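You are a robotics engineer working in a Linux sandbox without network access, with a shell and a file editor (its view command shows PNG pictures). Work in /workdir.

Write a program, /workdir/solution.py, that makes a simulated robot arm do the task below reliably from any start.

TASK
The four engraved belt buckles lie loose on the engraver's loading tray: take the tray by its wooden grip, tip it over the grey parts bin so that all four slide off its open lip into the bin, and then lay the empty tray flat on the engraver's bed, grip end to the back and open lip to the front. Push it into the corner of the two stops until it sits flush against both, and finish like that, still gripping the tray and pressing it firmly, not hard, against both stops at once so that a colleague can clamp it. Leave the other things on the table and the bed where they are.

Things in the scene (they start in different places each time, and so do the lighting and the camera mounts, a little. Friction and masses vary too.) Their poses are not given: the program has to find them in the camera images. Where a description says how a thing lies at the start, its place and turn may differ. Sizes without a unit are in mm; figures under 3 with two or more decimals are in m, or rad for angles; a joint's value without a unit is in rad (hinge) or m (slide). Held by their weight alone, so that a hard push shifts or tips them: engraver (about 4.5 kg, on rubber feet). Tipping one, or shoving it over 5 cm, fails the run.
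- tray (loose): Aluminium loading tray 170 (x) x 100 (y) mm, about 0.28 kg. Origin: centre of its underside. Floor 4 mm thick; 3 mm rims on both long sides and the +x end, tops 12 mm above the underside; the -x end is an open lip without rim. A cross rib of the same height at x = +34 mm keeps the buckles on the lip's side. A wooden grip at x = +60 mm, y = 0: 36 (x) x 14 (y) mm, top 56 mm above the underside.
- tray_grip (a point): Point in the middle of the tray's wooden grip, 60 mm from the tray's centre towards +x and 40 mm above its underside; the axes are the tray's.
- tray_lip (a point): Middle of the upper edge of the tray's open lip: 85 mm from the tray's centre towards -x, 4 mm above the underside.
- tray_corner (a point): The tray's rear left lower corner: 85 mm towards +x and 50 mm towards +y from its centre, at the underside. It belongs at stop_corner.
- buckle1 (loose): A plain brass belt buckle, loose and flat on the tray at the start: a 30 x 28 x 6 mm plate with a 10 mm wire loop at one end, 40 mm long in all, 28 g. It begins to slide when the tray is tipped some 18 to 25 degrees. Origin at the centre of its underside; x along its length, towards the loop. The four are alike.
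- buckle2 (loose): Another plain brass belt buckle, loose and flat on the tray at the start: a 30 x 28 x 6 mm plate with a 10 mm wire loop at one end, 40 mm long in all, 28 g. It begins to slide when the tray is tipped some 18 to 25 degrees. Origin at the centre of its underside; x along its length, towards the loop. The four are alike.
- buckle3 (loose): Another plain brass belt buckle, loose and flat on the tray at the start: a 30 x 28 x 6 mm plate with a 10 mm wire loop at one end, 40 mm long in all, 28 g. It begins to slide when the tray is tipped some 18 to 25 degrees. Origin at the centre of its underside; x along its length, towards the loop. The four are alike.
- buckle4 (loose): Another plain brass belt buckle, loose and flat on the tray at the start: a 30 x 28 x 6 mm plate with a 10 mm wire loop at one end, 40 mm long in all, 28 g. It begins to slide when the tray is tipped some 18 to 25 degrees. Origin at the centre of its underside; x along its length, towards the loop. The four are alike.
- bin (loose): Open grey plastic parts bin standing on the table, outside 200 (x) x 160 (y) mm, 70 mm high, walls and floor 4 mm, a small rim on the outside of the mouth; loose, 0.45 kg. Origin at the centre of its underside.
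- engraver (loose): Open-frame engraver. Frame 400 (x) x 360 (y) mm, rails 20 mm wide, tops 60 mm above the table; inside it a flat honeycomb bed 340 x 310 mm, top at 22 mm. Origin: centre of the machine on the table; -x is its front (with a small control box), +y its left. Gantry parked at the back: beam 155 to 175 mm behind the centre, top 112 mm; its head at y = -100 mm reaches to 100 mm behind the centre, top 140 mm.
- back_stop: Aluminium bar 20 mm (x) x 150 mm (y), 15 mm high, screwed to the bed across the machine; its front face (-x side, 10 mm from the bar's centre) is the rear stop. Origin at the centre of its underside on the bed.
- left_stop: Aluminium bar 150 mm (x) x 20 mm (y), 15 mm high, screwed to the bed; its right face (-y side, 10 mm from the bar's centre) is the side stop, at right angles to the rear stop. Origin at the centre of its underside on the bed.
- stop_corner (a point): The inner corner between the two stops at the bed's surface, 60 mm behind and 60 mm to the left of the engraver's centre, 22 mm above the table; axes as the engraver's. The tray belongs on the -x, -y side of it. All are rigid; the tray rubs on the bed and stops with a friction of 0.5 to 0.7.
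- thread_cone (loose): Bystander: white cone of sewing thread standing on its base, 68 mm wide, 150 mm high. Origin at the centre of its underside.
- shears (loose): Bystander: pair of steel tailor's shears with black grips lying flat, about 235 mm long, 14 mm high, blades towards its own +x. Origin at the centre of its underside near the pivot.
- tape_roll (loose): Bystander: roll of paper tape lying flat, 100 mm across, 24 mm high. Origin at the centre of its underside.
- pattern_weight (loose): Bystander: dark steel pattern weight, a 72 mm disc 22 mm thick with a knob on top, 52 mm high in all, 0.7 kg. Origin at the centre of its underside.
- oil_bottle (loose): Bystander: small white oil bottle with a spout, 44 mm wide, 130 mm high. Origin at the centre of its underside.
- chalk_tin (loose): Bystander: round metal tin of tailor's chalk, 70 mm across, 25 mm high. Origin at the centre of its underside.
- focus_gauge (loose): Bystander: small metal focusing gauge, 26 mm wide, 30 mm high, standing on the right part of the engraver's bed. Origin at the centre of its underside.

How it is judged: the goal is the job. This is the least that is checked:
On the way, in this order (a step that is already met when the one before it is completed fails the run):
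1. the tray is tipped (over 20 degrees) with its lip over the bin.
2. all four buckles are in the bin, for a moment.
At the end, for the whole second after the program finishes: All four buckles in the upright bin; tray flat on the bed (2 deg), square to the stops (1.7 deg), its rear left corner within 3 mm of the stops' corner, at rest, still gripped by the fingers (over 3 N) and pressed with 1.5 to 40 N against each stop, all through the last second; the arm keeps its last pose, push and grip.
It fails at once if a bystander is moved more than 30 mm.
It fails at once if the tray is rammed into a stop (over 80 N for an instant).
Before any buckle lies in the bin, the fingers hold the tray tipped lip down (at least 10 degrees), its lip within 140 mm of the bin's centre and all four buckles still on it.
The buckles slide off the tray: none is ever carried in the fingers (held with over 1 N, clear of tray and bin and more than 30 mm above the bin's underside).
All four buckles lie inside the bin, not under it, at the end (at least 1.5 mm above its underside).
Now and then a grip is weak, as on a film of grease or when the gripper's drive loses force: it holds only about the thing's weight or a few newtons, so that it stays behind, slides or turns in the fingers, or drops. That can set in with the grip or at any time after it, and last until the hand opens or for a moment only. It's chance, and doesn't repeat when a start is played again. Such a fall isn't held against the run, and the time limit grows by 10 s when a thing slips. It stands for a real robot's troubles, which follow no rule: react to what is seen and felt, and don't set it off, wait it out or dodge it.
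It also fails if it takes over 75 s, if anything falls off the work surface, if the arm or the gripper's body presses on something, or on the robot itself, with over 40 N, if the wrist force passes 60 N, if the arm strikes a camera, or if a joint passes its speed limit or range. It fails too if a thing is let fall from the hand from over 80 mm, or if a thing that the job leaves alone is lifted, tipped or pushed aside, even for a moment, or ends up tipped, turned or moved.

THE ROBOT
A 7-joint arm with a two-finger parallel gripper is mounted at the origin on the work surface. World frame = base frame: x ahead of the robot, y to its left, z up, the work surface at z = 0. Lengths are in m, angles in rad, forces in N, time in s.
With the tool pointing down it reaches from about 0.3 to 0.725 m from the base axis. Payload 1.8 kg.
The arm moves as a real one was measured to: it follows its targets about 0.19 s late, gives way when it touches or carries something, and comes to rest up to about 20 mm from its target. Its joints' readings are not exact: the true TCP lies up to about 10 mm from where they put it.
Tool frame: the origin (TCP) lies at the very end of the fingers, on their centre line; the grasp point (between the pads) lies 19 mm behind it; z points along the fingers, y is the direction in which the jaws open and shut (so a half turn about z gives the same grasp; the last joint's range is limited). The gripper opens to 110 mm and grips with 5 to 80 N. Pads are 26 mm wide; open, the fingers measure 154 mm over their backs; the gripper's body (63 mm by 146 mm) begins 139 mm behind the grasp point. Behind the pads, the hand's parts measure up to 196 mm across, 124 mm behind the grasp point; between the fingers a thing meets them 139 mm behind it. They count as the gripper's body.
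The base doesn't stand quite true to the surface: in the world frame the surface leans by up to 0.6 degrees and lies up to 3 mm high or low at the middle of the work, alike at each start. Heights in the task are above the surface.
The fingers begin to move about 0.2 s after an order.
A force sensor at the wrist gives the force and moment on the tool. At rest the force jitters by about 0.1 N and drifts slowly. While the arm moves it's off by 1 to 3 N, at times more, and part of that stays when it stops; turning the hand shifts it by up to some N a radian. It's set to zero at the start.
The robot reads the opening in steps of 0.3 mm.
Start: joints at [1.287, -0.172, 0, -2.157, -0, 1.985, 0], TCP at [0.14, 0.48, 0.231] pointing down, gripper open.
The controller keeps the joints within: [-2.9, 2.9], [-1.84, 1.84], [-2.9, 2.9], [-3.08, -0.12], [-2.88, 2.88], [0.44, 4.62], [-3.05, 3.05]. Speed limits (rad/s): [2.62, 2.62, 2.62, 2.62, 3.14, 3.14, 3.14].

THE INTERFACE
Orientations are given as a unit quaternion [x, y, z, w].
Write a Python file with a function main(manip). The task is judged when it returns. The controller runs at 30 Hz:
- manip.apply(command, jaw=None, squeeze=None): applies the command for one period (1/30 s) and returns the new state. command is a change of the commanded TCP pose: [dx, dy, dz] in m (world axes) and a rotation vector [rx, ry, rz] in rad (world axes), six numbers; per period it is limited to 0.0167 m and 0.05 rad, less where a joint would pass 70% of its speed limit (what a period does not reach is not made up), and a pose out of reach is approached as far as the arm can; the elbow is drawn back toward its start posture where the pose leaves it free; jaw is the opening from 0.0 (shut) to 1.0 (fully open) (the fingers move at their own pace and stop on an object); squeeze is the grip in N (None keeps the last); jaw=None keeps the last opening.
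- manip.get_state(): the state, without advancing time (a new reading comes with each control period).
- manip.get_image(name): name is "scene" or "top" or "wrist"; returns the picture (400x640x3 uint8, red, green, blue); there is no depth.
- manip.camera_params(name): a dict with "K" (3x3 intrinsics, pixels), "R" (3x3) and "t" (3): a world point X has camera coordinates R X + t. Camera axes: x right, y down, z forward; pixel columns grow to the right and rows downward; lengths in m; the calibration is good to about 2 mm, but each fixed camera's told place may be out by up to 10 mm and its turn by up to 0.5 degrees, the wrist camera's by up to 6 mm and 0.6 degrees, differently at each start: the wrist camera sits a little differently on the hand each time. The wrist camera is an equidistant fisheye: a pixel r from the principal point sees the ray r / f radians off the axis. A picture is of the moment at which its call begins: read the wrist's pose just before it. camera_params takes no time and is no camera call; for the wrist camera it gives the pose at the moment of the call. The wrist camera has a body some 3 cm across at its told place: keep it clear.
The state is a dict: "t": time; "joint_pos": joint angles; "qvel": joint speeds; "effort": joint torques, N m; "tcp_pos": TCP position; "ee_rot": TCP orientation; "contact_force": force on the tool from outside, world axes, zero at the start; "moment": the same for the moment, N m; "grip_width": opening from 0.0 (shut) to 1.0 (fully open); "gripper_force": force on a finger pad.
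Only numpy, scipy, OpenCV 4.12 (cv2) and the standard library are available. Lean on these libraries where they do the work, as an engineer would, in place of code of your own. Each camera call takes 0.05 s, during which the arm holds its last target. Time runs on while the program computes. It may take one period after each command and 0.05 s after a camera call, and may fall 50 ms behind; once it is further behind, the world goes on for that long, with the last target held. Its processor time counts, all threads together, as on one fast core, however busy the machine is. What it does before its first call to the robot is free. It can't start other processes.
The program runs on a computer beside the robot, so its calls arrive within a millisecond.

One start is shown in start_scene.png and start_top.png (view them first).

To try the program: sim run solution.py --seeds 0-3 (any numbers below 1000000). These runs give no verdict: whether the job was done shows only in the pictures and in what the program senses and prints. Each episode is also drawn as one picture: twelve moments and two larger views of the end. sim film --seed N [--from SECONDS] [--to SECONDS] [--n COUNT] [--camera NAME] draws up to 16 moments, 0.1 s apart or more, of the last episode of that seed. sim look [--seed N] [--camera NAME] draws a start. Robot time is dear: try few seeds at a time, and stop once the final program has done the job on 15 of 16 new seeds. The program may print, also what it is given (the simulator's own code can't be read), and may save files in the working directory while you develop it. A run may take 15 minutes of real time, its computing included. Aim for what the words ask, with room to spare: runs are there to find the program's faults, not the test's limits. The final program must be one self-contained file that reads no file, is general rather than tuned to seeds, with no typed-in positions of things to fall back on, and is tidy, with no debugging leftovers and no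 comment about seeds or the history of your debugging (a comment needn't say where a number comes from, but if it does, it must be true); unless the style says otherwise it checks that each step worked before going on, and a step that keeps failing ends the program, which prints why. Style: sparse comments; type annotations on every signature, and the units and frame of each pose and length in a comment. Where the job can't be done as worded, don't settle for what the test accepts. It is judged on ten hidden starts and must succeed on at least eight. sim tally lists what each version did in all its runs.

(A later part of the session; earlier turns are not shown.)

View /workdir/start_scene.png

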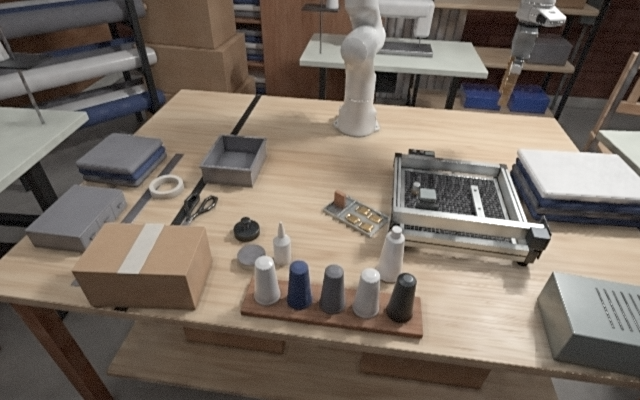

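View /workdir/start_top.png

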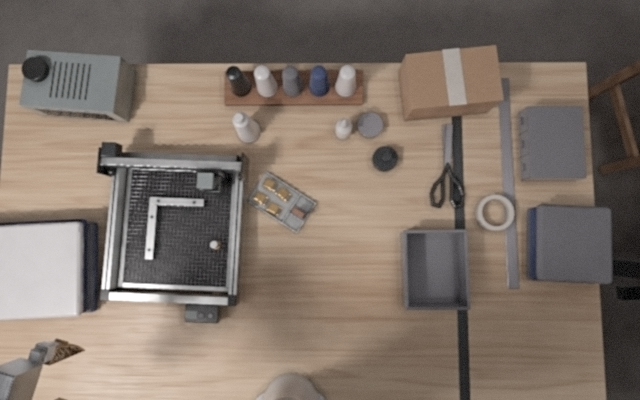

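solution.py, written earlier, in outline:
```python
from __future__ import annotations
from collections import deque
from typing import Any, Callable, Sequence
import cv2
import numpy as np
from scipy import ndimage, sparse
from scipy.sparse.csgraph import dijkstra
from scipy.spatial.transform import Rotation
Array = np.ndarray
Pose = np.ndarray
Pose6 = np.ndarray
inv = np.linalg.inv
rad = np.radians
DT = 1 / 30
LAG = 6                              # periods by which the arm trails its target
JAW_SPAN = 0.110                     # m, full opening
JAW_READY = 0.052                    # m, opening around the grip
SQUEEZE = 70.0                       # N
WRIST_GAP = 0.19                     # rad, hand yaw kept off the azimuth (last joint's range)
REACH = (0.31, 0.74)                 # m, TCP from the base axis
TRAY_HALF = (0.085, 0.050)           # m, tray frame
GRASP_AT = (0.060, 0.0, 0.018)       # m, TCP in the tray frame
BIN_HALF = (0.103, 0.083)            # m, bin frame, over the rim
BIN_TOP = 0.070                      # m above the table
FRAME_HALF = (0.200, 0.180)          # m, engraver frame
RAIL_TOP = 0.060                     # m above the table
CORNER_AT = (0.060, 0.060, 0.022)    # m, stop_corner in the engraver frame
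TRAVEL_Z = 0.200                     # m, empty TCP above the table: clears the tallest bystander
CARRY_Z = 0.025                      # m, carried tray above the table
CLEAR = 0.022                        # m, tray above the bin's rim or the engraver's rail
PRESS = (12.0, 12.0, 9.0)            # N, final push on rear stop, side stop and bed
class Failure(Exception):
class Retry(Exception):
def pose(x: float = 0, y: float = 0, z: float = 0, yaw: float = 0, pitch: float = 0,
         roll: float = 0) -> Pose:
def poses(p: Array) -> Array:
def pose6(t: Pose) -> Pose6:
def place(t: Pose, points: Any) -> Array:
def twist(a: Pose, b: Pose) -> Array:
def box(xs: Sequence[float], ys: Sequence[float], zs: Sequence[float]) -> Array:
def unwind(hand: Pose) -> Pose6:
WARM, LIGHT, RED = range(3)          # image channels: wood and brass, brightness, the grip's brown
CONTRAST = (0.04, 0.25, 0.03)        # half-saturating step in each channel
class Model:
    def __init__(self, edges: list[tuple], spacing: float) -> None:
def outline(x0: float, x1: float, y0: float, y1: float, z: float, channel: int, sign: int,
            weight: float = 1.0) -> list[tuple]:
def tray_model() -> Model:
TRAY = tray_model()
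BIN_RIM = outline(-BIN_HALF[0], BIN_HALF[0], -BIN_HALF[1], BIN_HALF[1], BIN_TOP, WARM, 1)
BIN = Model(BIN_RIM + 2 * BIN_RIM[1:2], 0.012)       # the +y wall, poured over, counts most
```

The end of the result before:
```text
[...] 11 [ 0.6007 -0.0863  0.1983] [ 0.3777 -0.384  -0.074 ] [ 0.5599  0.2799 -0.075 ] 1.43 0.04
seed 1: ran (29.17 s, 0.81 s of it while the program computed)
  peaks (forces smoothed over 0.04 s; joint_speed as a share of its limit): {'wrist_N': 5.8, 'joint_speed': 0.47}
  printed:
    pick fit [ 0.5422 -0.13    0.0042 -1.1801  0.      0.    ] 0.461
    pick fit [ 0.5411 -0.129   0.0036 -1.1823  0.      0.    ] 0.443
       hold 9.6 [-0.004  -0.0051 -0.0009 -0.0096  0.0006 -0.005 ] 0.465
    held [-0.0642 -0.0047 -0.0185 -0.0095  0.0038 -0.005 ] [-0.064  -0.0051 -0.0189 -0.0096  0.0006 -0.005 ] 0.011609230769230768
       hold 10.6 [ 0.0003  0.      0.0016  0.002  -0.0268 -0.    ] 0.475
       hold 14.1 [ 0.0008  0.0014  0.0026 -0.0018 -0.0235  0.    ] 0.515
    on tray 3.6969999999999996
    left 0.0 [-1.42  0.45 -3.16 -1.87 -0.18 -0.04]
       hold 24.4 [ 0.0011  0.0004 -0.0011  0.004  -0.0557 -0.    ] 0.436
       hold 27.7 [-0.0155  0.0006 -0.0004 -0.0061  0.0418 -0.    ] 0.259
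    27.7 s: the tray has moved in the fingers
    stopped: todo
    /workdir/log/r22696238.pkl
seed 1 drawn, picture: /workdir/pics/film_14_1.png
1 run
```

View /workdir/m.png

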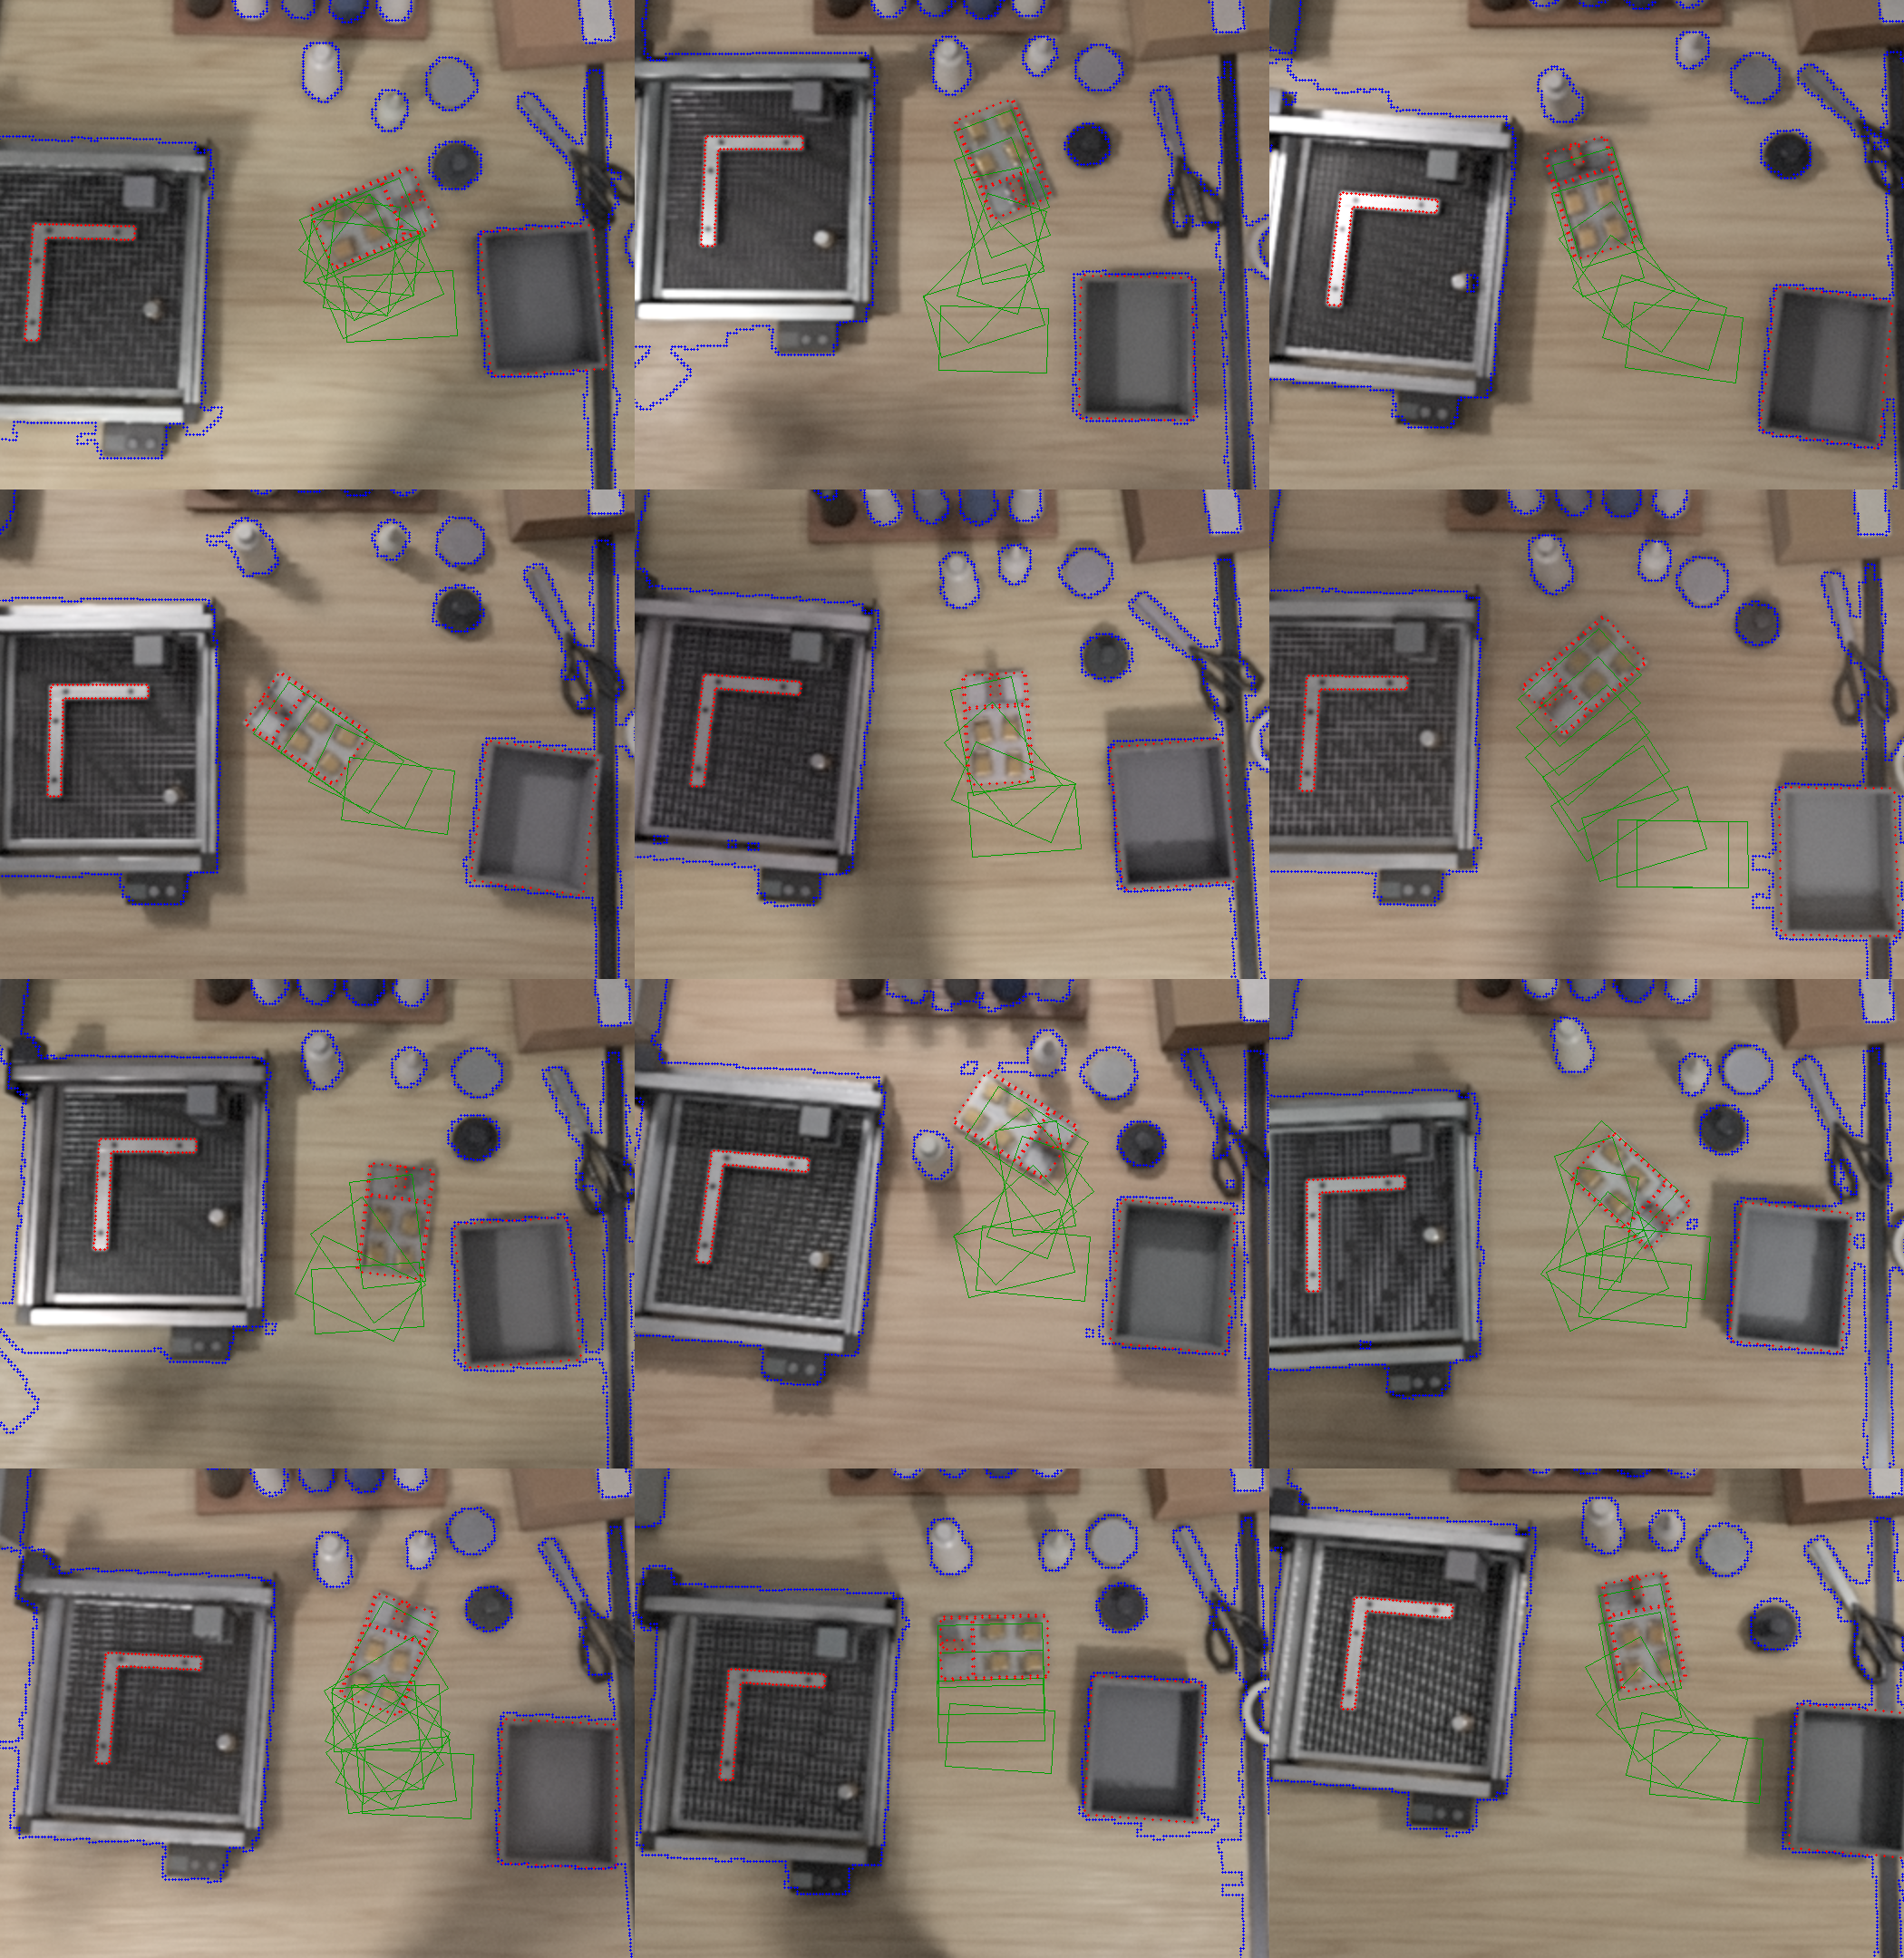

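```bash
cd /workdir; cat > show.py <<'E'
import sys,pickle,cv2,numpy as np,glob,os
f=sys.argv[1] if len(sys.argv)>1 and sys.argv[1]!='-' else max(glob.glob('log/r*.pkl'),key=os.path.getmtime)
L,I=pickle.load(open(f,'rb'))
idx=eval(sys.argv[2]) if len(sys.argv)>2 else range(1,len(I))
o=[]
for i in idx:
    n,s,p,im=I[i];im=im[...,::-1].copy()
    if n=='wrist': im=cv2.resize(im[0:330,130:480],None,fx=1.4,fy=1.4,interpolation=cv2.INTER_CUBIC)
    else: im=cv2.resize(im[50:380,200:550],None,fx=1.4,fy=1.4)
    cv2.putText(im,f"{i} {s['t']:.1f}",(5,20),0,.7,(0,255,255),2);o.append(im)
while len(o)%4:o.append(o[0]*0)
cv2.imwrite('m.png',np.vstack([np.hstack(o[i:i+4]) for i in range(0,len(o),4)]))
E
python3 show.py
```

View /workdir/m.png

View /workdir/pics/film_14_1.png

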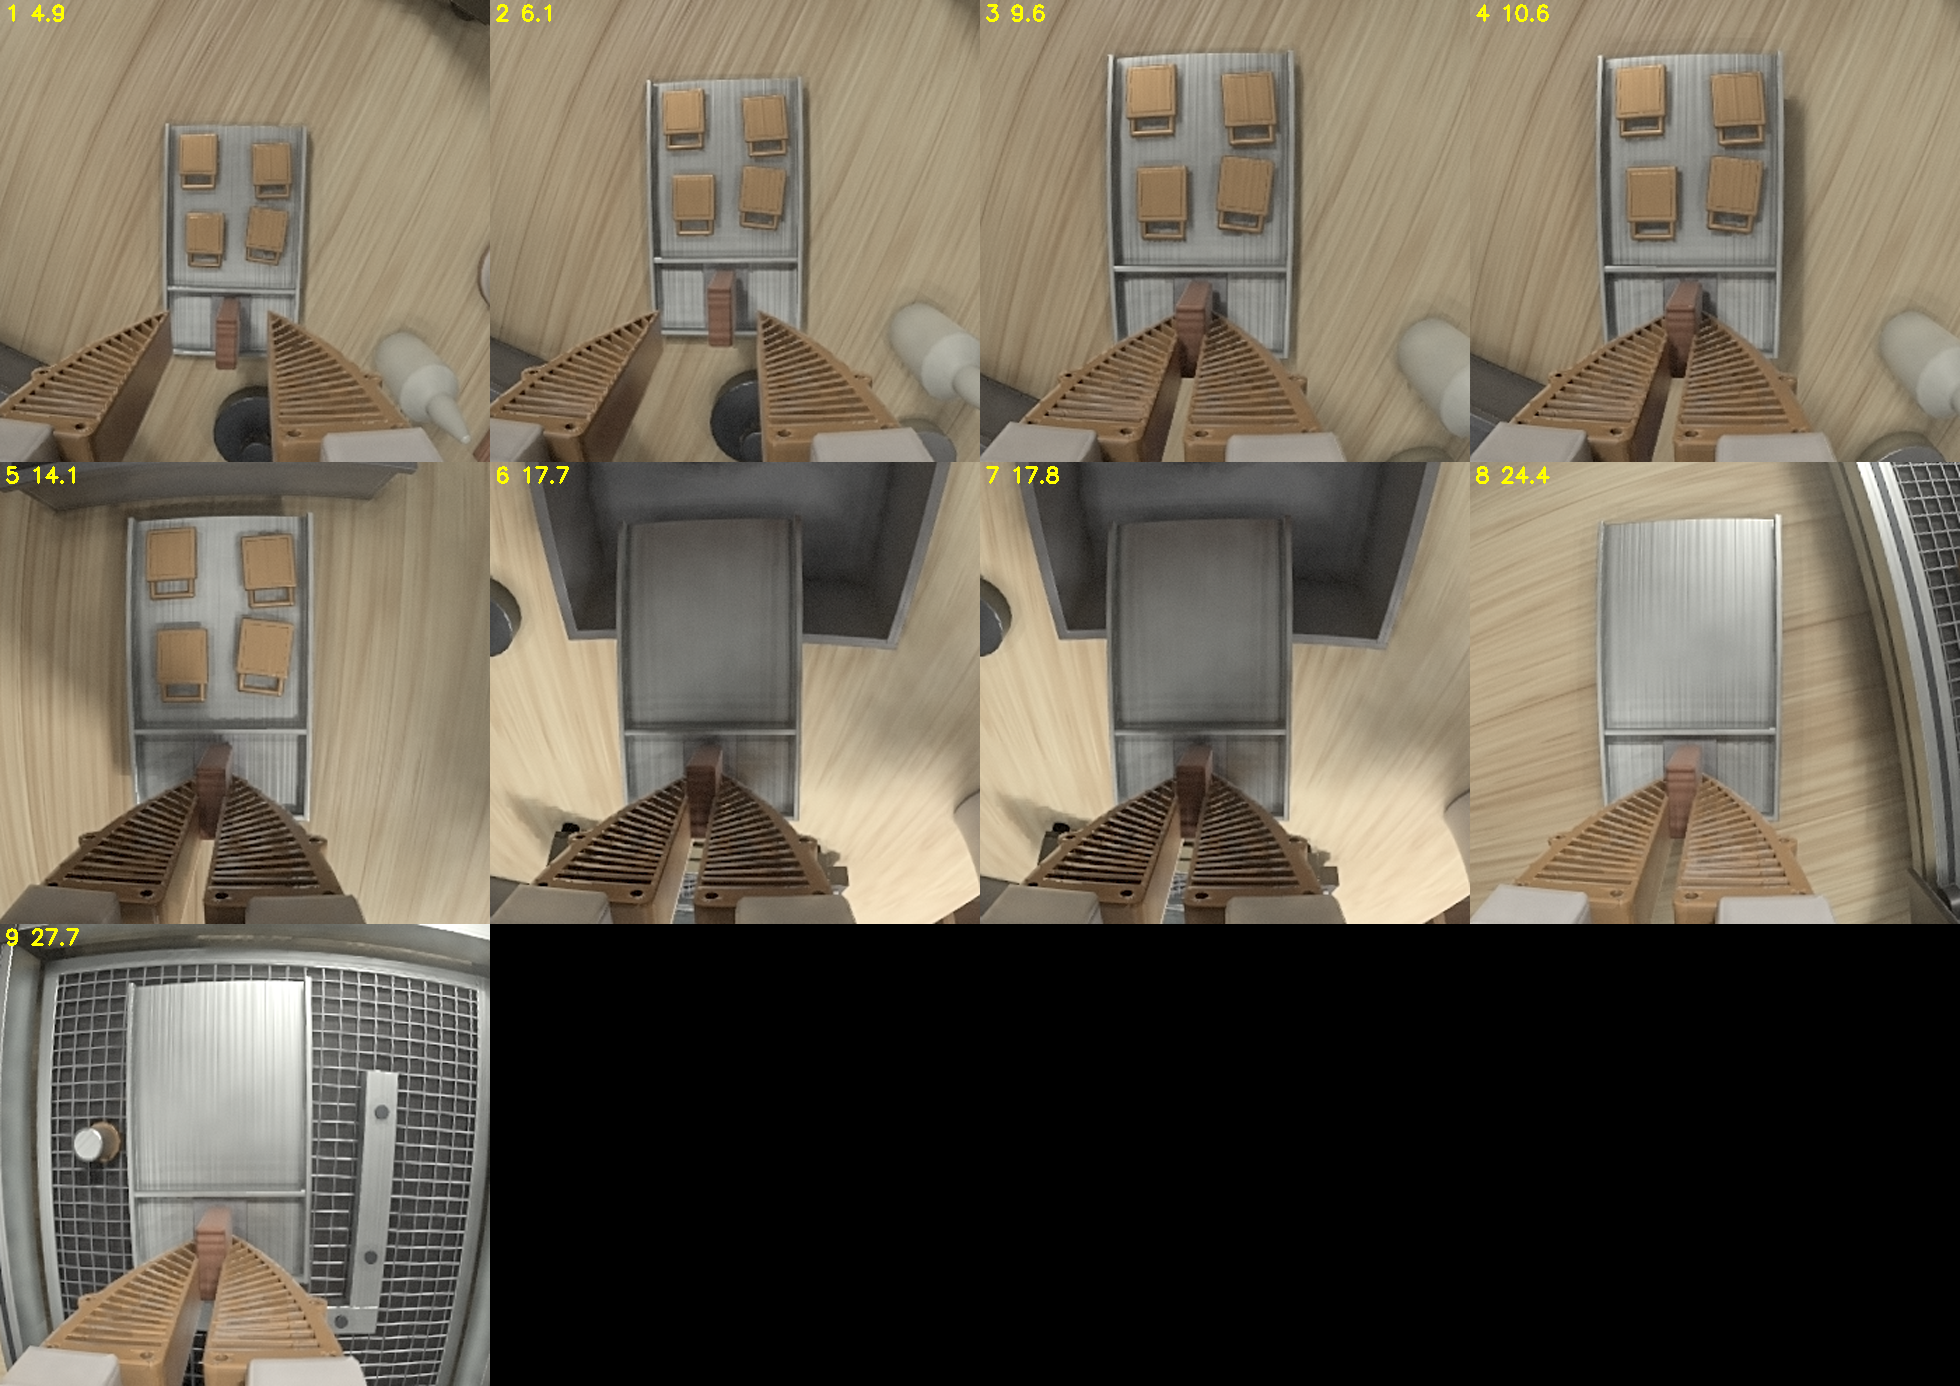

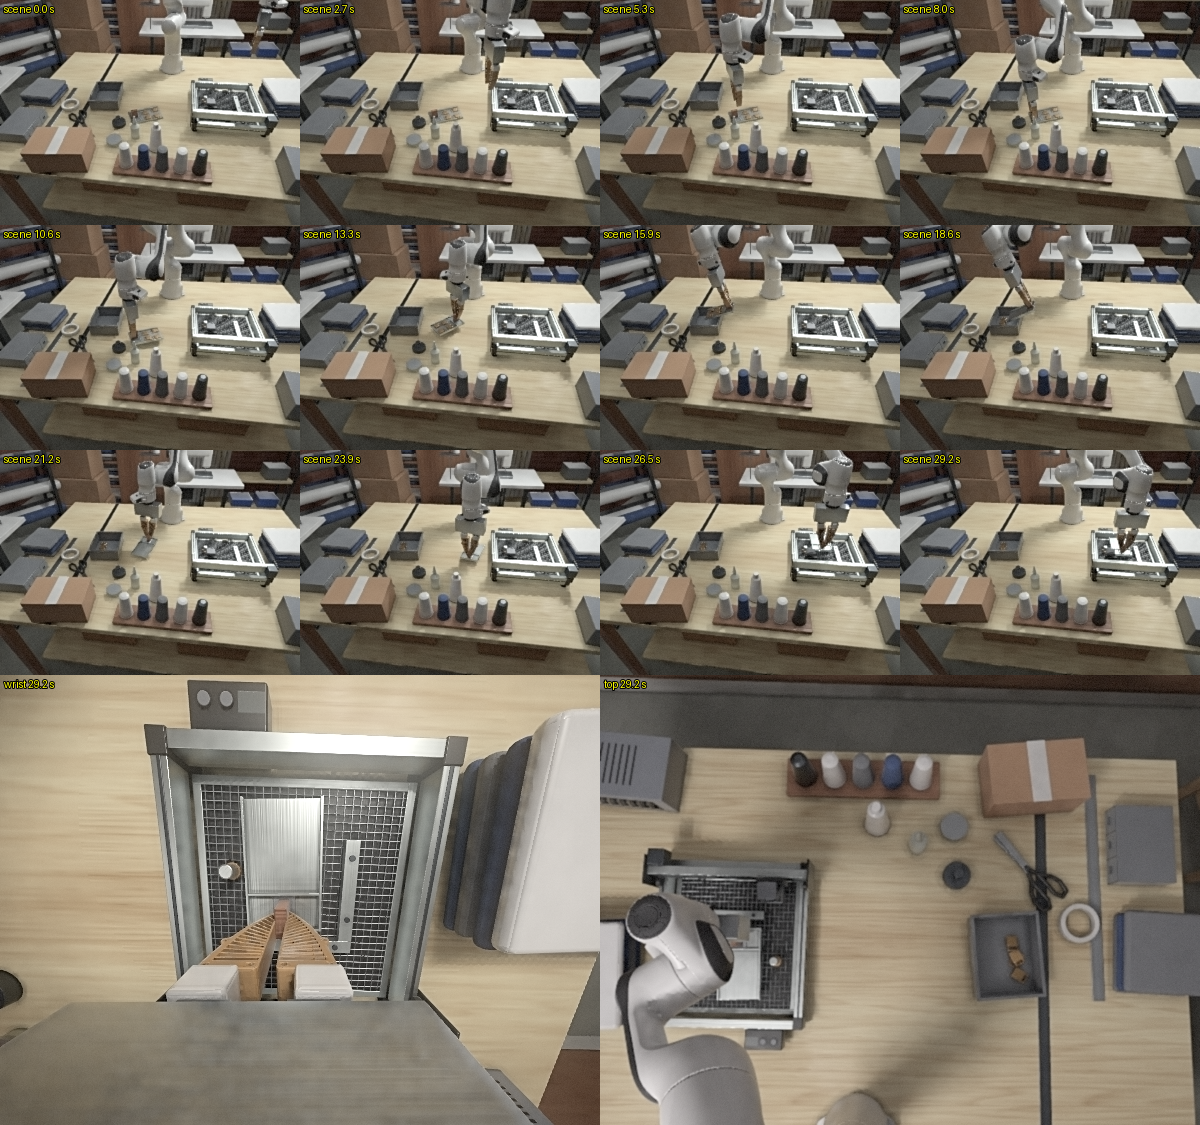

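```bash
cd /workdir; cat > t6.py <<'E'
from solution import *;import pickle
np.set_printoptions(suppress=True,linewidth=200,precision=4)
o=[]
for k in range(12):
    d=pickle.load(open(f'data/p{k}.pkl','rb'));s=d['s'];p=d['wrist_p'];R=Rotation.from_quat(s['ee_rot']).as_matrix()
    print(R.T@(-p['R'].T@p['t']-s['tcp_pos']),Rotation.from_matrix(R.T@p['R'].T).as_euler('zyx',degrees=True),p['K'][[0,0,1],[0,2,2]])
    if k<4:
        v=View(d['wrist'],p,True)
        o.append(np.hstack([cv2.resize(d['wrist'][200:370,80:520,::-1],None,fx=2.2,fy=2.2,interpolation=cv2.INTER_CUBIC),cv2.cvtColor(cv2.resize(np.clip(v.channels[0][200:370,80:520]*1200,0,255).astype('u1'),None,fx=2.2,fy=2.2),cv2.COLOR_GRAY2BGR)]))
cv2.imwrite('m.png',np.vstack(o))
E
python3 t6.py; python3 - <<'E'
import pickle,numpy as np,glob
np.set_printoptions(suppress=True,linewidth=200)
L,I=pickle.load(open('/workdir/log/r22696238.pkl','rb'))
from scipy.spatial.transform import Rotation as R
for s,c,j in L[::2]:
  if 4<s['t']<11: print(round(s['t'],2),(s['tcp_pos']*1e3).round(1),R.from_quat(s['ee_rot']).as_euler('ZYX',degrees=True).round(2),(c*1e3).round(2),s['contact_force'].round(1))
E
```

View /workdir/m.png

```text
[ 0.077   0.0168 -0.2213] [ 89.9979 -13.6302  -0.0213] [309.7069 313.9362 201.7344]
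[ 0.077   0.0168 -0.2213] [ 89.9981 -13.6301  -0.0213] [309.7069 313.9362 201.7344]
[ 0.077   0.0168 -0.2213] [ 89.9981 -13.6303  -0.0212] [309.7069 313.9362 201.7344]
[ 0.077   0.0168 -0.2213] [ 89.9978 -13.6302  -0.0215] [309.7069 313.9362 201.7344]
[ 0.077   0.0168 -0.2213] [ 89.9981 -13.6303  -0.0213] [309.7069 313.9362 201.7344]
[ 0.077   0.0168 -0.2213] [ 89.9979 -13.6304  -0.0212] [309.7069 313.9362 201.7344]
[ 0.077   0.0168 -0.2213] [ 89.9982 -13.6306  -0.0211] [309.7069 313.9362 201.7344]
[ 0.077   0.0168 -0.2213] [ 89.9978 -13.63    -0.0214] [309.7069 313.9362 201.7344]
[ 0.077   0.0168 -0.2213] [ 89.9976 -13.6305  -0.0215] [309.7069 313.9362 201.7344]
[ 0.077   0.0168 -0.2213] [ 89.9979 -13.6301  -0.0214] [309.7069 313.9362 201.7344]
[ 0.077   0.0168 -0.2213] [ 89.9979 -13.6302  -0.0214] [309.7069 313.9362 201.7344]
[ 0.077   0.0168 -0.2213] [ 89.9977 -13.6302  -0.0214] [309.7069 313.9362 201.7344]
4.03 [ 555.4 -157.7   79.8] [ 115.42   -0.14 -178.64] [-0.12 -0.13  1.44  0.55 -1.79 -1.79] [-0.2  2.  -1.2]
4.1 [ 556.3 -158.    80.3] [ 115.36   -0.13 -178.86] [-0.18 -0.17  1.47  0.42 -1.59 -1.8 ] [ 0.5  1.5 -1. ]
4.17 [ 557.1 -158.9   82. ] [ 115.21   -0.14 -179.14] [-0.26 -0.11  1.37  0.27 -1.24 -1.64] [ 0.3  1.2 -0.6]
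4.23 [ 558.  -160.1   84.7] [ 115.03   -0.14 -179.49] [-0.32 -0.02  1.19  0.06 -0.84 -1.39] [ 0.8  0.5 -0.8]
4.3 [ 559.1 -161.1   88.1] [ 114.86   -0.11 -179.91] [-0.41  0.    0.93  0.   -0.31 -1.12] [ 0.9  0.9 -0.2]
4.37 [ 560.5 -161.8   91.7] [114.73  -0.08 179.66] [-0.51  0.06  0.63 -0.04  0.   -0.9 ] [0.8 0.5 0.7]
4.43 [ 561.7 -161.9   95. ] [114.64  -0.06 179.26] [-0.62  0.1   0.34 -0.25  0.52 -0.74] [0.6 0.3 0.3]
4.5 [ 562.3 -161.5   97.5] [114.59  -0.09 178.93] [-0.7   0.09  0.1  -0.47  1.01 -0.65] [0.9 0.6 0.7]
4.57 [ 562.2 -160.8   99.3] [114.59  -0.16 178.7 ] [-0.72  0.04 -0.   -0.71  1.35 -0.61] [1.  0.9 0.2]
4.63 [ 561.5 -160.1  100.2] [114.67  -0.21 178.61] [-0.69  0.   -0.11 -0.9   1.53 -0.66] [0.9 0.8 0.3]
4.7 [ 560.4 -159.6  100.4] [114.71  -0.23 178.64] [-0.61  0.   -0.15 -0.96  1.54 -0.76] [ 0.5  0.5 -0.1]
4.77 [ 559.  -159.4  100.1] [114.7   -0.23 178.76] [-0.51 -0.02 -0.15 -0.93  1.42 -0.78] [0.6 1.  0.3]
4.83 [ 557.7 -159.2   99.6] [114.66  -0.21 178.92] [-0.39 -0.04 -0.12 -0.83  1.24 -0.74] [0.6 1.  0.4]
4.9 [ 556.6 -159.    99. ] [114.6   -0.19 179.09] [-0.29 -0.06 -0.07 -0.7   1.03 -0.67] [0.4 0.8 0.3]
5.07 [ 554.9 -158.7   97.8] [114.43  -0.11 179.41] [-0.21 -0.07 -0.02 -0.56  0.84 -0.57] [0.4 0.7 0. ]
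5.13 [ 554.7 -158.6   97.6] [114.39  -0.1  179.46] [-0.   -0.28 -0.19 -0.31  0.52 -0.56] [0.8 1.  0.3]
5.2 [ 554.6 -158.7   97.6] [114.36  -0.08 179.49] [ 0.38 -1.07 -1.   -0.27  0.48 -1.43] [0.7 1.1 0.4]
5.27 [ 554.4 -158.8   97.4] [114.3   -0.07 179.53] [ 1.   -2.35 -2.32 -0.22  0.44 -2.85] [0.8 1.4 0.2]
5.33 [ 554.2 -159.2   97.2] [114.21  -0.1  179.53] [ 1.47 -3.29 -3.28 -0.21  0.41 -3.86] [0.6 1.5 0.3]
5.4 [ 553.7 -160.4   96.9] [114.04  -0.16 179.52] [ 1.46 -3.24 -3.19 -0.28  0.39 -3.67] [0.6 1.3 0.4]
5.47 [ 552.4 -163.2   95.8] [113.73  -0.25 179.59] [ 1.12 -2.31 -2.36 -0.37  0.33 -2.46] [0.7 1.4 0.9]
5.53 [ 550.1 -167.4   92.8] [113.28  -0.39 179.81] [ 0.93 -1.29 -1.44 -0.44  0.06 -1.05] [0.9 1.4 1. ]
5.6 [ 548.4 -172.6   88.4] [ 112.77   -0.43 -179.97] [ 1.06 -0.77 -1.02 -0.44  0.   -0.21] [-0.3  1.5 -0.2]
5.67 [ 547.6 -177.7   83.5] [ 112.33   -0.42 -179.76] [ 1.29 -0.59 -0.89 -0.33 -0.25  0.  ] [ 0.3 -0.1 -0.3]
5.73 [ 548.  -181.6   79. ] [ 112.04   -0.38 -179.58] [ 1.39 -0.38 -0.66 -0.19 -0.5   0.2 ] [-0.2  1.  -0.1]
5.8 [ 549.5 -184.1   75.2] [ 111.92   -0.33 -179.46] [ 1.33 -0.16 -0.36 -0.05 -0.68  0.45] [ 0.4  0.2 -0.6]
5.87 [ 552.  -185.4   72.5] [ 111.92   -0.28 -179.41] [ 1.16 -0.01 -0.09  0.   -0.77  0.53] [ 0.4  0.4 -0.5]
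5.93 [ 555.  -185.7   70.7] [ 112.01   -0.23 -179.41] [ 0.93  0.    0.02  0.   -0.78  0.45] [ 0.4  0.9 -0.4]
6.0 [ 558.1 -185.6   69.7] [ 112.13   -0.18 -179.46] [ 0.67  0.    0.13  0.   -0.72  0.29] [-0.3  0.1  0. ]
6.07 [ 561.  -185.2   69.4] [ 112.25   -0.14 -179.55] [ 0.42  0.    0.18  0.   -0.6   0.11] [1.2 0.5 0.3]
6.13 [ 563.6 -184.9   69.5] [ 112.34   -0.1  -179.66] [ 0.18  0.    0.19  0.   -0.43  0.  ] [ 0.8  1.2 -0.4]
6.25 [ 566.8 -184.7   70.2] [ 112.42   -0.06 -179.87] [-0.04 -0.02  0.14  0.   -0.11  0.  ] [0.4 1.3 0.3]
6.32 [ 567.7 -184.8   70.7] [ 112.42   -0.05 -179.97] [-0.14 -0.02  0.1   0.    0.    0.  ] [ 0.1  1.  -0.3]
6.38 [ 568.2 -184.9   71. ] [112.4   -0.07 179.96] [-0.2  -0.01  0.07  0.    0.    0.  ] [-0.   0.9 -0.1]
6.45 [ 568.4 -184.9   71.1] [112.37  -0.11 179.9 ] [-0.23 -0.   -0.04  0.    0.   -0.  ] [ 0.2  0.9 -0.1]
6.52 [ 568.4 -184.9   71. ] [112.35  -0.16 179.86] [-0.25  0.   -0.42 -0.08  0.   -0.02] [ 0.3  0.7 -0. ]
6.58 [ 568.4 -184.8   70.9] [112.33  -0.22 179.83] [-0.26  0.01 -1.08 -0.18  0.   -0.05] [ 0.4  0.9 -0. ]
6.65 [ 568.4 -184.7   70.7] [112.31  -0.28 179.8 ] [-0.28  0.02 -1.82 -0.28  0.   -0.08] [0.6 1.  0.1]
6.72 [ 568.3 -184.6   70.4] [112.32  -0.33 179.79] [-0.29  0.02 -2.41 -0.36  0.   -0.11] [0.2 0.7 0.3]
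6.78 [ 568.4 -184.7   69.5] [112.34  -0.34 179.79] [-0.3   0.03 -2.66 -0.4   0.   -0.11] [0.1 1.1 0.4]
6.85 [ 568.8 -185.1   67.6] [112.36  -0.3  179.77] [-0.33  0.05 -2.85 -0.39  0.   -0.12] [0.4 1.4 0.2]
6.92 [ 569.4 -185.5   64.3] [112.38  -0.24 179.76] [-0.38  0.05 -3.02 -0.33  0.   -0.12] [0.1 1.1 0.5]
6.98 [ 569.6 -185.8   59.5] [112.4   -0.18 179.78] [-0.43  0.05 -3.11 -0.25  0.03 -0.12] [0.7 0.6 0.7]
7.05 [ 569.4 -186.    53.6] [112.42  -0.14 179.82] [-0.44  0.08 -3.09 -0.16  0.02 -0.11] [ 1.4  0.7 -0.1]
7.12 [ 568.7 -186.1   46.9] [112.43  -0.11 179.88] [-0.4   0.1  -2.78 -0.08  0.   -0.11] [-0.1  1.9  0.8]
7.18 [ 567.8 -186.1   39.9] [112.43  -0.09 179.95] [-0.34  0.09 -2.11 -0.01  0.   -0.09] [-0.1  1.2 -0.6]
7.25 [ 566.7 -186.    33.1] [ 112.43   -0.08 -179.98] [-0.25  0.08 -1.23  0.    0.   -0.08] [ 0.3  0.6 -0.5]
7.32 [ 565.7 -185.8   26.9] [ 112.44   -0.09 -179.9 ] [-0.15  0.07 -0.47  0.    0.   -0.08] [ 0.1  0.2 -0.2]
7.38 [ 564.8 -185.7   21.9] [ 112.45   -0.1  -179.83] [-0.07  0.06  0.    0.   -0.06 -0.09] [ 0.   0.3 -0.5]
7.45 [ 564.1 -185.6   18.5] [ 112.48   -0.12 -179.78] [-0.    0.05  0.22  0.   -0.16 -0.13] [ 0.3  1.  -0.3]
7.52 [ 563.8 -185.5   16.7] [ 112.5    -0.13 -179.75] [ 0.    0.04  0.33  0.   -0.23 -0.17] [ 0.1  0.9 -0.2]
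7.58 [ 563.8 -185.5   16.4] [ 112.5    -0.13 -179.76] [ 0.    0.04  0.39  0.   -0.24 -0.19] [0.2 0.9 0.3]
7.65 [ 564.2 -185.6   16.4] [ 112.49   -0.09 -179.8 ] [ 0.    0.04  0.39  0.   -0.18 -0.18] [ 0.5  0.7 -0. ]
7.72 [ 564.4 -185.6   16.4] [ 112.47   -0.07 -179.83] [ 0.    0.05  0.39  0.   -0.12 -0.16] [0.7 0.9 0.2]
7.78 [ 564.5 -185.6   16.4] [ 112.46   -0.06 -179.84] [-0.01  0.05  0.39  0.   -0.09 -0.13] [0.6 0.7 0.2]
7.85 [ 564.5 -185.6   16.3] [ 112.44   -0.05 -179.84] [-0.01  0.05  0.39  0.   -0.08 -0.11] [0.6 0.9 0.3]
7.92 [ 564.5 -185.6   16.3] [ 112.42   -0.05 -179.84] [-0.01  0.05  0.4   0.   -0.08 -0.08] [0.5 0.7 0.3]
7.98 [ 564.5 -185.5   16.2] [ 112.41   -0.06 -179.83] [-0.01  0.04  0.4   0.   -0.09 -0.06] [0.7 0.6 0.4]
8.05 [ 564.5 -185.5   16.2] [ 112.4    -0.05 -179.82] [-0.01  0.04  0.4   0.   -0.1  -0.04] [0.6 0.8 0.2]
8.12 [ 564.7 -185.4   16.5] [ 112.39   -0.04 -179.84] [-0.02  0.03  0.39  0.   -0.09 -0.03] [0.7 0.8 0.4]
8.18 [ 564.9 -185.4   16.9] [ 112.38   -0.01 -179.87] [-0.04  0.03  0.37  0.   -0.04 -0.01] [0.9 0.8 0.2]
8.25 [ 565.3 -185.4   17.6] [ 112.38    0.03 -179.93] [-0.06  0.03  0.32  0.    0.   -0.01] [0.2 1.1 0. ]
8.32 [ 565.7 -185.5   18.5] [ 112.37    0.07 -179.99] [-0.1   0.04  0.25  0.    0.   -0.  ] [0.3 0.5 0.1]
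8.38 [ 566.1 -185.6   19.3] [112.37   0.12 179.95] [-0.13  0.04  0.18  0.    0.    0.  ] [0.4 0.7 0.5]
8.45 [ 566.5 -185.7   20.1] [112.37   0.16 179.89] [-0.17  0.05  0.11  0.    0.03  0.  ] [ 0.6  0.9 -0.2]
8.52 [ 566.9 -185.8   20.8] [112.37   0.2  179.84] [-0.2   0.06  0.05  0.    0.12  0.  ] [0.2 0.9 0.2]
8.58 [ 567.1 -185.8   21.3] [112.37   0.23 179.8 ] [-0.22  0.06  0.    0.02  0.2   0.  ] [ 0.4  0.9 -0. ]
8.65 [ 567.3 -185.9   21.6] [112.36   0.25 179.78] [-0.24  0.07  0.    0.04  0.25  0.  ] [0.3 0.9 0.1]
8.72 [ 567.3 -186.    21.8] [112.36   0.26 179.77] [-0.25  0.07  0.    0.05  0.28  0.  ] [0.2 0.8 0. ]
8.78 [ 567.4 -186.    21.8] [112.36   0.27 179.77] [-0.25  0.08  0.    0.06  0.3   0.  ] [0.3 0.9 0. ]
8.85 [ 567.3 -186.    21.8] [112.36   0.27 179.77] [-0.25  0.08  0.    0.07  0.29  0.  ] [0.3 0.9 0.1]
8.92 [ 567.3 -186.    21.8] [112.36   0.27 179.78] [-0.25  0.08  0.    0.07  0.28  0.  ] [0.1 0.9 0.1]
8.98 [ 567.3 -186.    21.7] [112.36   0.27 179.78] [-0.25  0.08  0.    0.07  0.28  0.  ] [0.2 0.9 0.1]
9.05 [ 567.3 -186.    21.7] [112.36   0.27 179.79] [-0.24  0.08  0.    0.08  0.27  0.  ] [0.3 0.8 0. ]
9.12 [ 567.3 -186.    21.7] [112.36   0.27 179.79] [-0.24  0.08  0.    0.08  0.26  0.  ] [0.3 0.8 0.1]
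9.18 [ 567.2 -186.    21.7] [112.36   0.26 179.8 ] [-0.24  0.08  0.    0.08  0.26  0.  ] [0.5 0.8 0.1]
9.25 [ 567.1 -185.8   21.7] [112.36   0.25 179.79] [-0.23  0.07  0.    0.07  0.25  0.  ] [ 0.9  0.9 -0. ]
9.32 [ 567.1 -185.5   21.8] [112.31   0.24 179.78] [-0.23  0.05  0.    0.05  0.26  0.  ] [0.2 1.2 5.5]
9.38 [ 567.5 -185.4   22.6] [112.22   0.28 179.7 ] [-0.27  0.04 -0.03  0.04  0.39  0.  ] [ 1.   0.6 -2.2]
9.45 [ 566.9 -185.3   22.2] [112.2    0.25 179.74] [-0.23  0.03 -0.03  0.04  0.34  0.  ] [ 1.6  0.7 -0.1]
9.52 [ 566.8 -185.3   22.3] [112.19   0.23 179.72] [-0.21  0.02 -0.02  0.    0.33  0.  ] [ 1.6  0.4 -0.5]
9.7 [ 566.8 -185.3   22.3] [112.18   0.21 179.71] [-0.21  0.02 -0.02  0.    0.33  0.  ] [ 1.7  0.5 -0.6]
9.77 [ 566.8 -185.3   22.3] [112.18   0.21 179.71] [-0.2   0.02  0.09  0.    0.34  0.  ] [ 1.8  0.5 -0.5]
9.83 [ 566.8 -185.3   22.3] [112.18   0.21 179.71] [-0.2   0.02  0.57  0.    0.34  0.  ] [ 1.8  0.5 -0.5]
9.9 [ 566.7 -185.3   22.3] [112.16   0.21 179.72] [-0.2   0.02  1.41  0.    0.33  0.  ] [ 1.6  0.5 -0.9]
9.97 [ 566.5 -185.3   22.3] [112.14   0.21 179.73] [-0.19  0.02  2.34  0.    0.32  0.  ] [ 1.4  0.5 -1.9]
10.03 [ 566.2 -185.2   22.5] [112.15   0.23 179.75] [-0.17  0.02  2.83  0.    0.3   0.  ] [ 1.2  0.6 -2.8]
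10.1 [ 565.7 -185.3   23. ] [112.2    0.28 179.78] [-0.13  0.02  2.68  0.04  0.28  0.  ] [ 1.1  0.8 -4.1]
10.17 [ 565.1 -185.6   24.2] [112.3    0.36 179.85] [-0.09  0.04  2.11  0.16  0.28  0.  ] [ 0.7  0.9 -4.2]
10.23 [ 564.3 -185.8   26.5] [112.37   0.36 179.94] [-0.03  0.06  1.54  0.27  0.17  0.  ] [ 0.7  0.5 -4.3]
10.3 [ 563.7 -185.8   30. ] [112.4    0.34 179.99] [ 0.    0.07  1.16  0.29  0.06 -0.02] [ 1.5  0.3 -4.7]
10.37 [ 563.3 -185.7   34.2] [112.42   0.32 179.97] [ 0.    0.06  0.95  0.27  0.04 -0.05] [ 0.9  0.5 -3.9]
10.43 [ 563.1 -185.5   38.5] [112.42   0.3  179.92] [ 0.01  0.04  0.74  0.22  0.07 -0.06] [ 0.6  0.9 -3.4]
10.5 [ 563.  -185.2   42.3] [112.42   0.29 179.86] [ 0.03  0.02  0.46  0.17  0.15 -0.06] [ 1.2  1.  -3.9]
10.57 [ 562.9 -185.    45.4] [112.42   0.27 179.81] [ 0.03  0.    0.17  0.12  0.22 -0.06] [ 0.5  0.9 -4.3]
10.63 [ 562.7 -184.8   47.5] [112.42   0.25 179.78] [ 0.05  0.    0.    0.07  0.26 -0.06] [ 0.8  0.7 -4.3]
10.8 [ 562.3 -184.5   49.1] [112.41   0.2  179.8 ] [ 0.03  0.02 -0.17 -0.    0.22 -0.32] [ 0.7  0.7 -4.3]
10.87 [ 562.1 -184.4   49. ] [112.41   0.17 179.83] [-0.5   0.27 -0.15 -0.03  0.07 -3.45] [ 0.7  0.8 -4.1]
10.93 [ 561.9 -184.3   49. ] [112.37   0.16 179.85] [ -1.84   0.88  -0.11  -0.11  -0.24 -11.18] [ 0.8  0.7 -4.1]
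```

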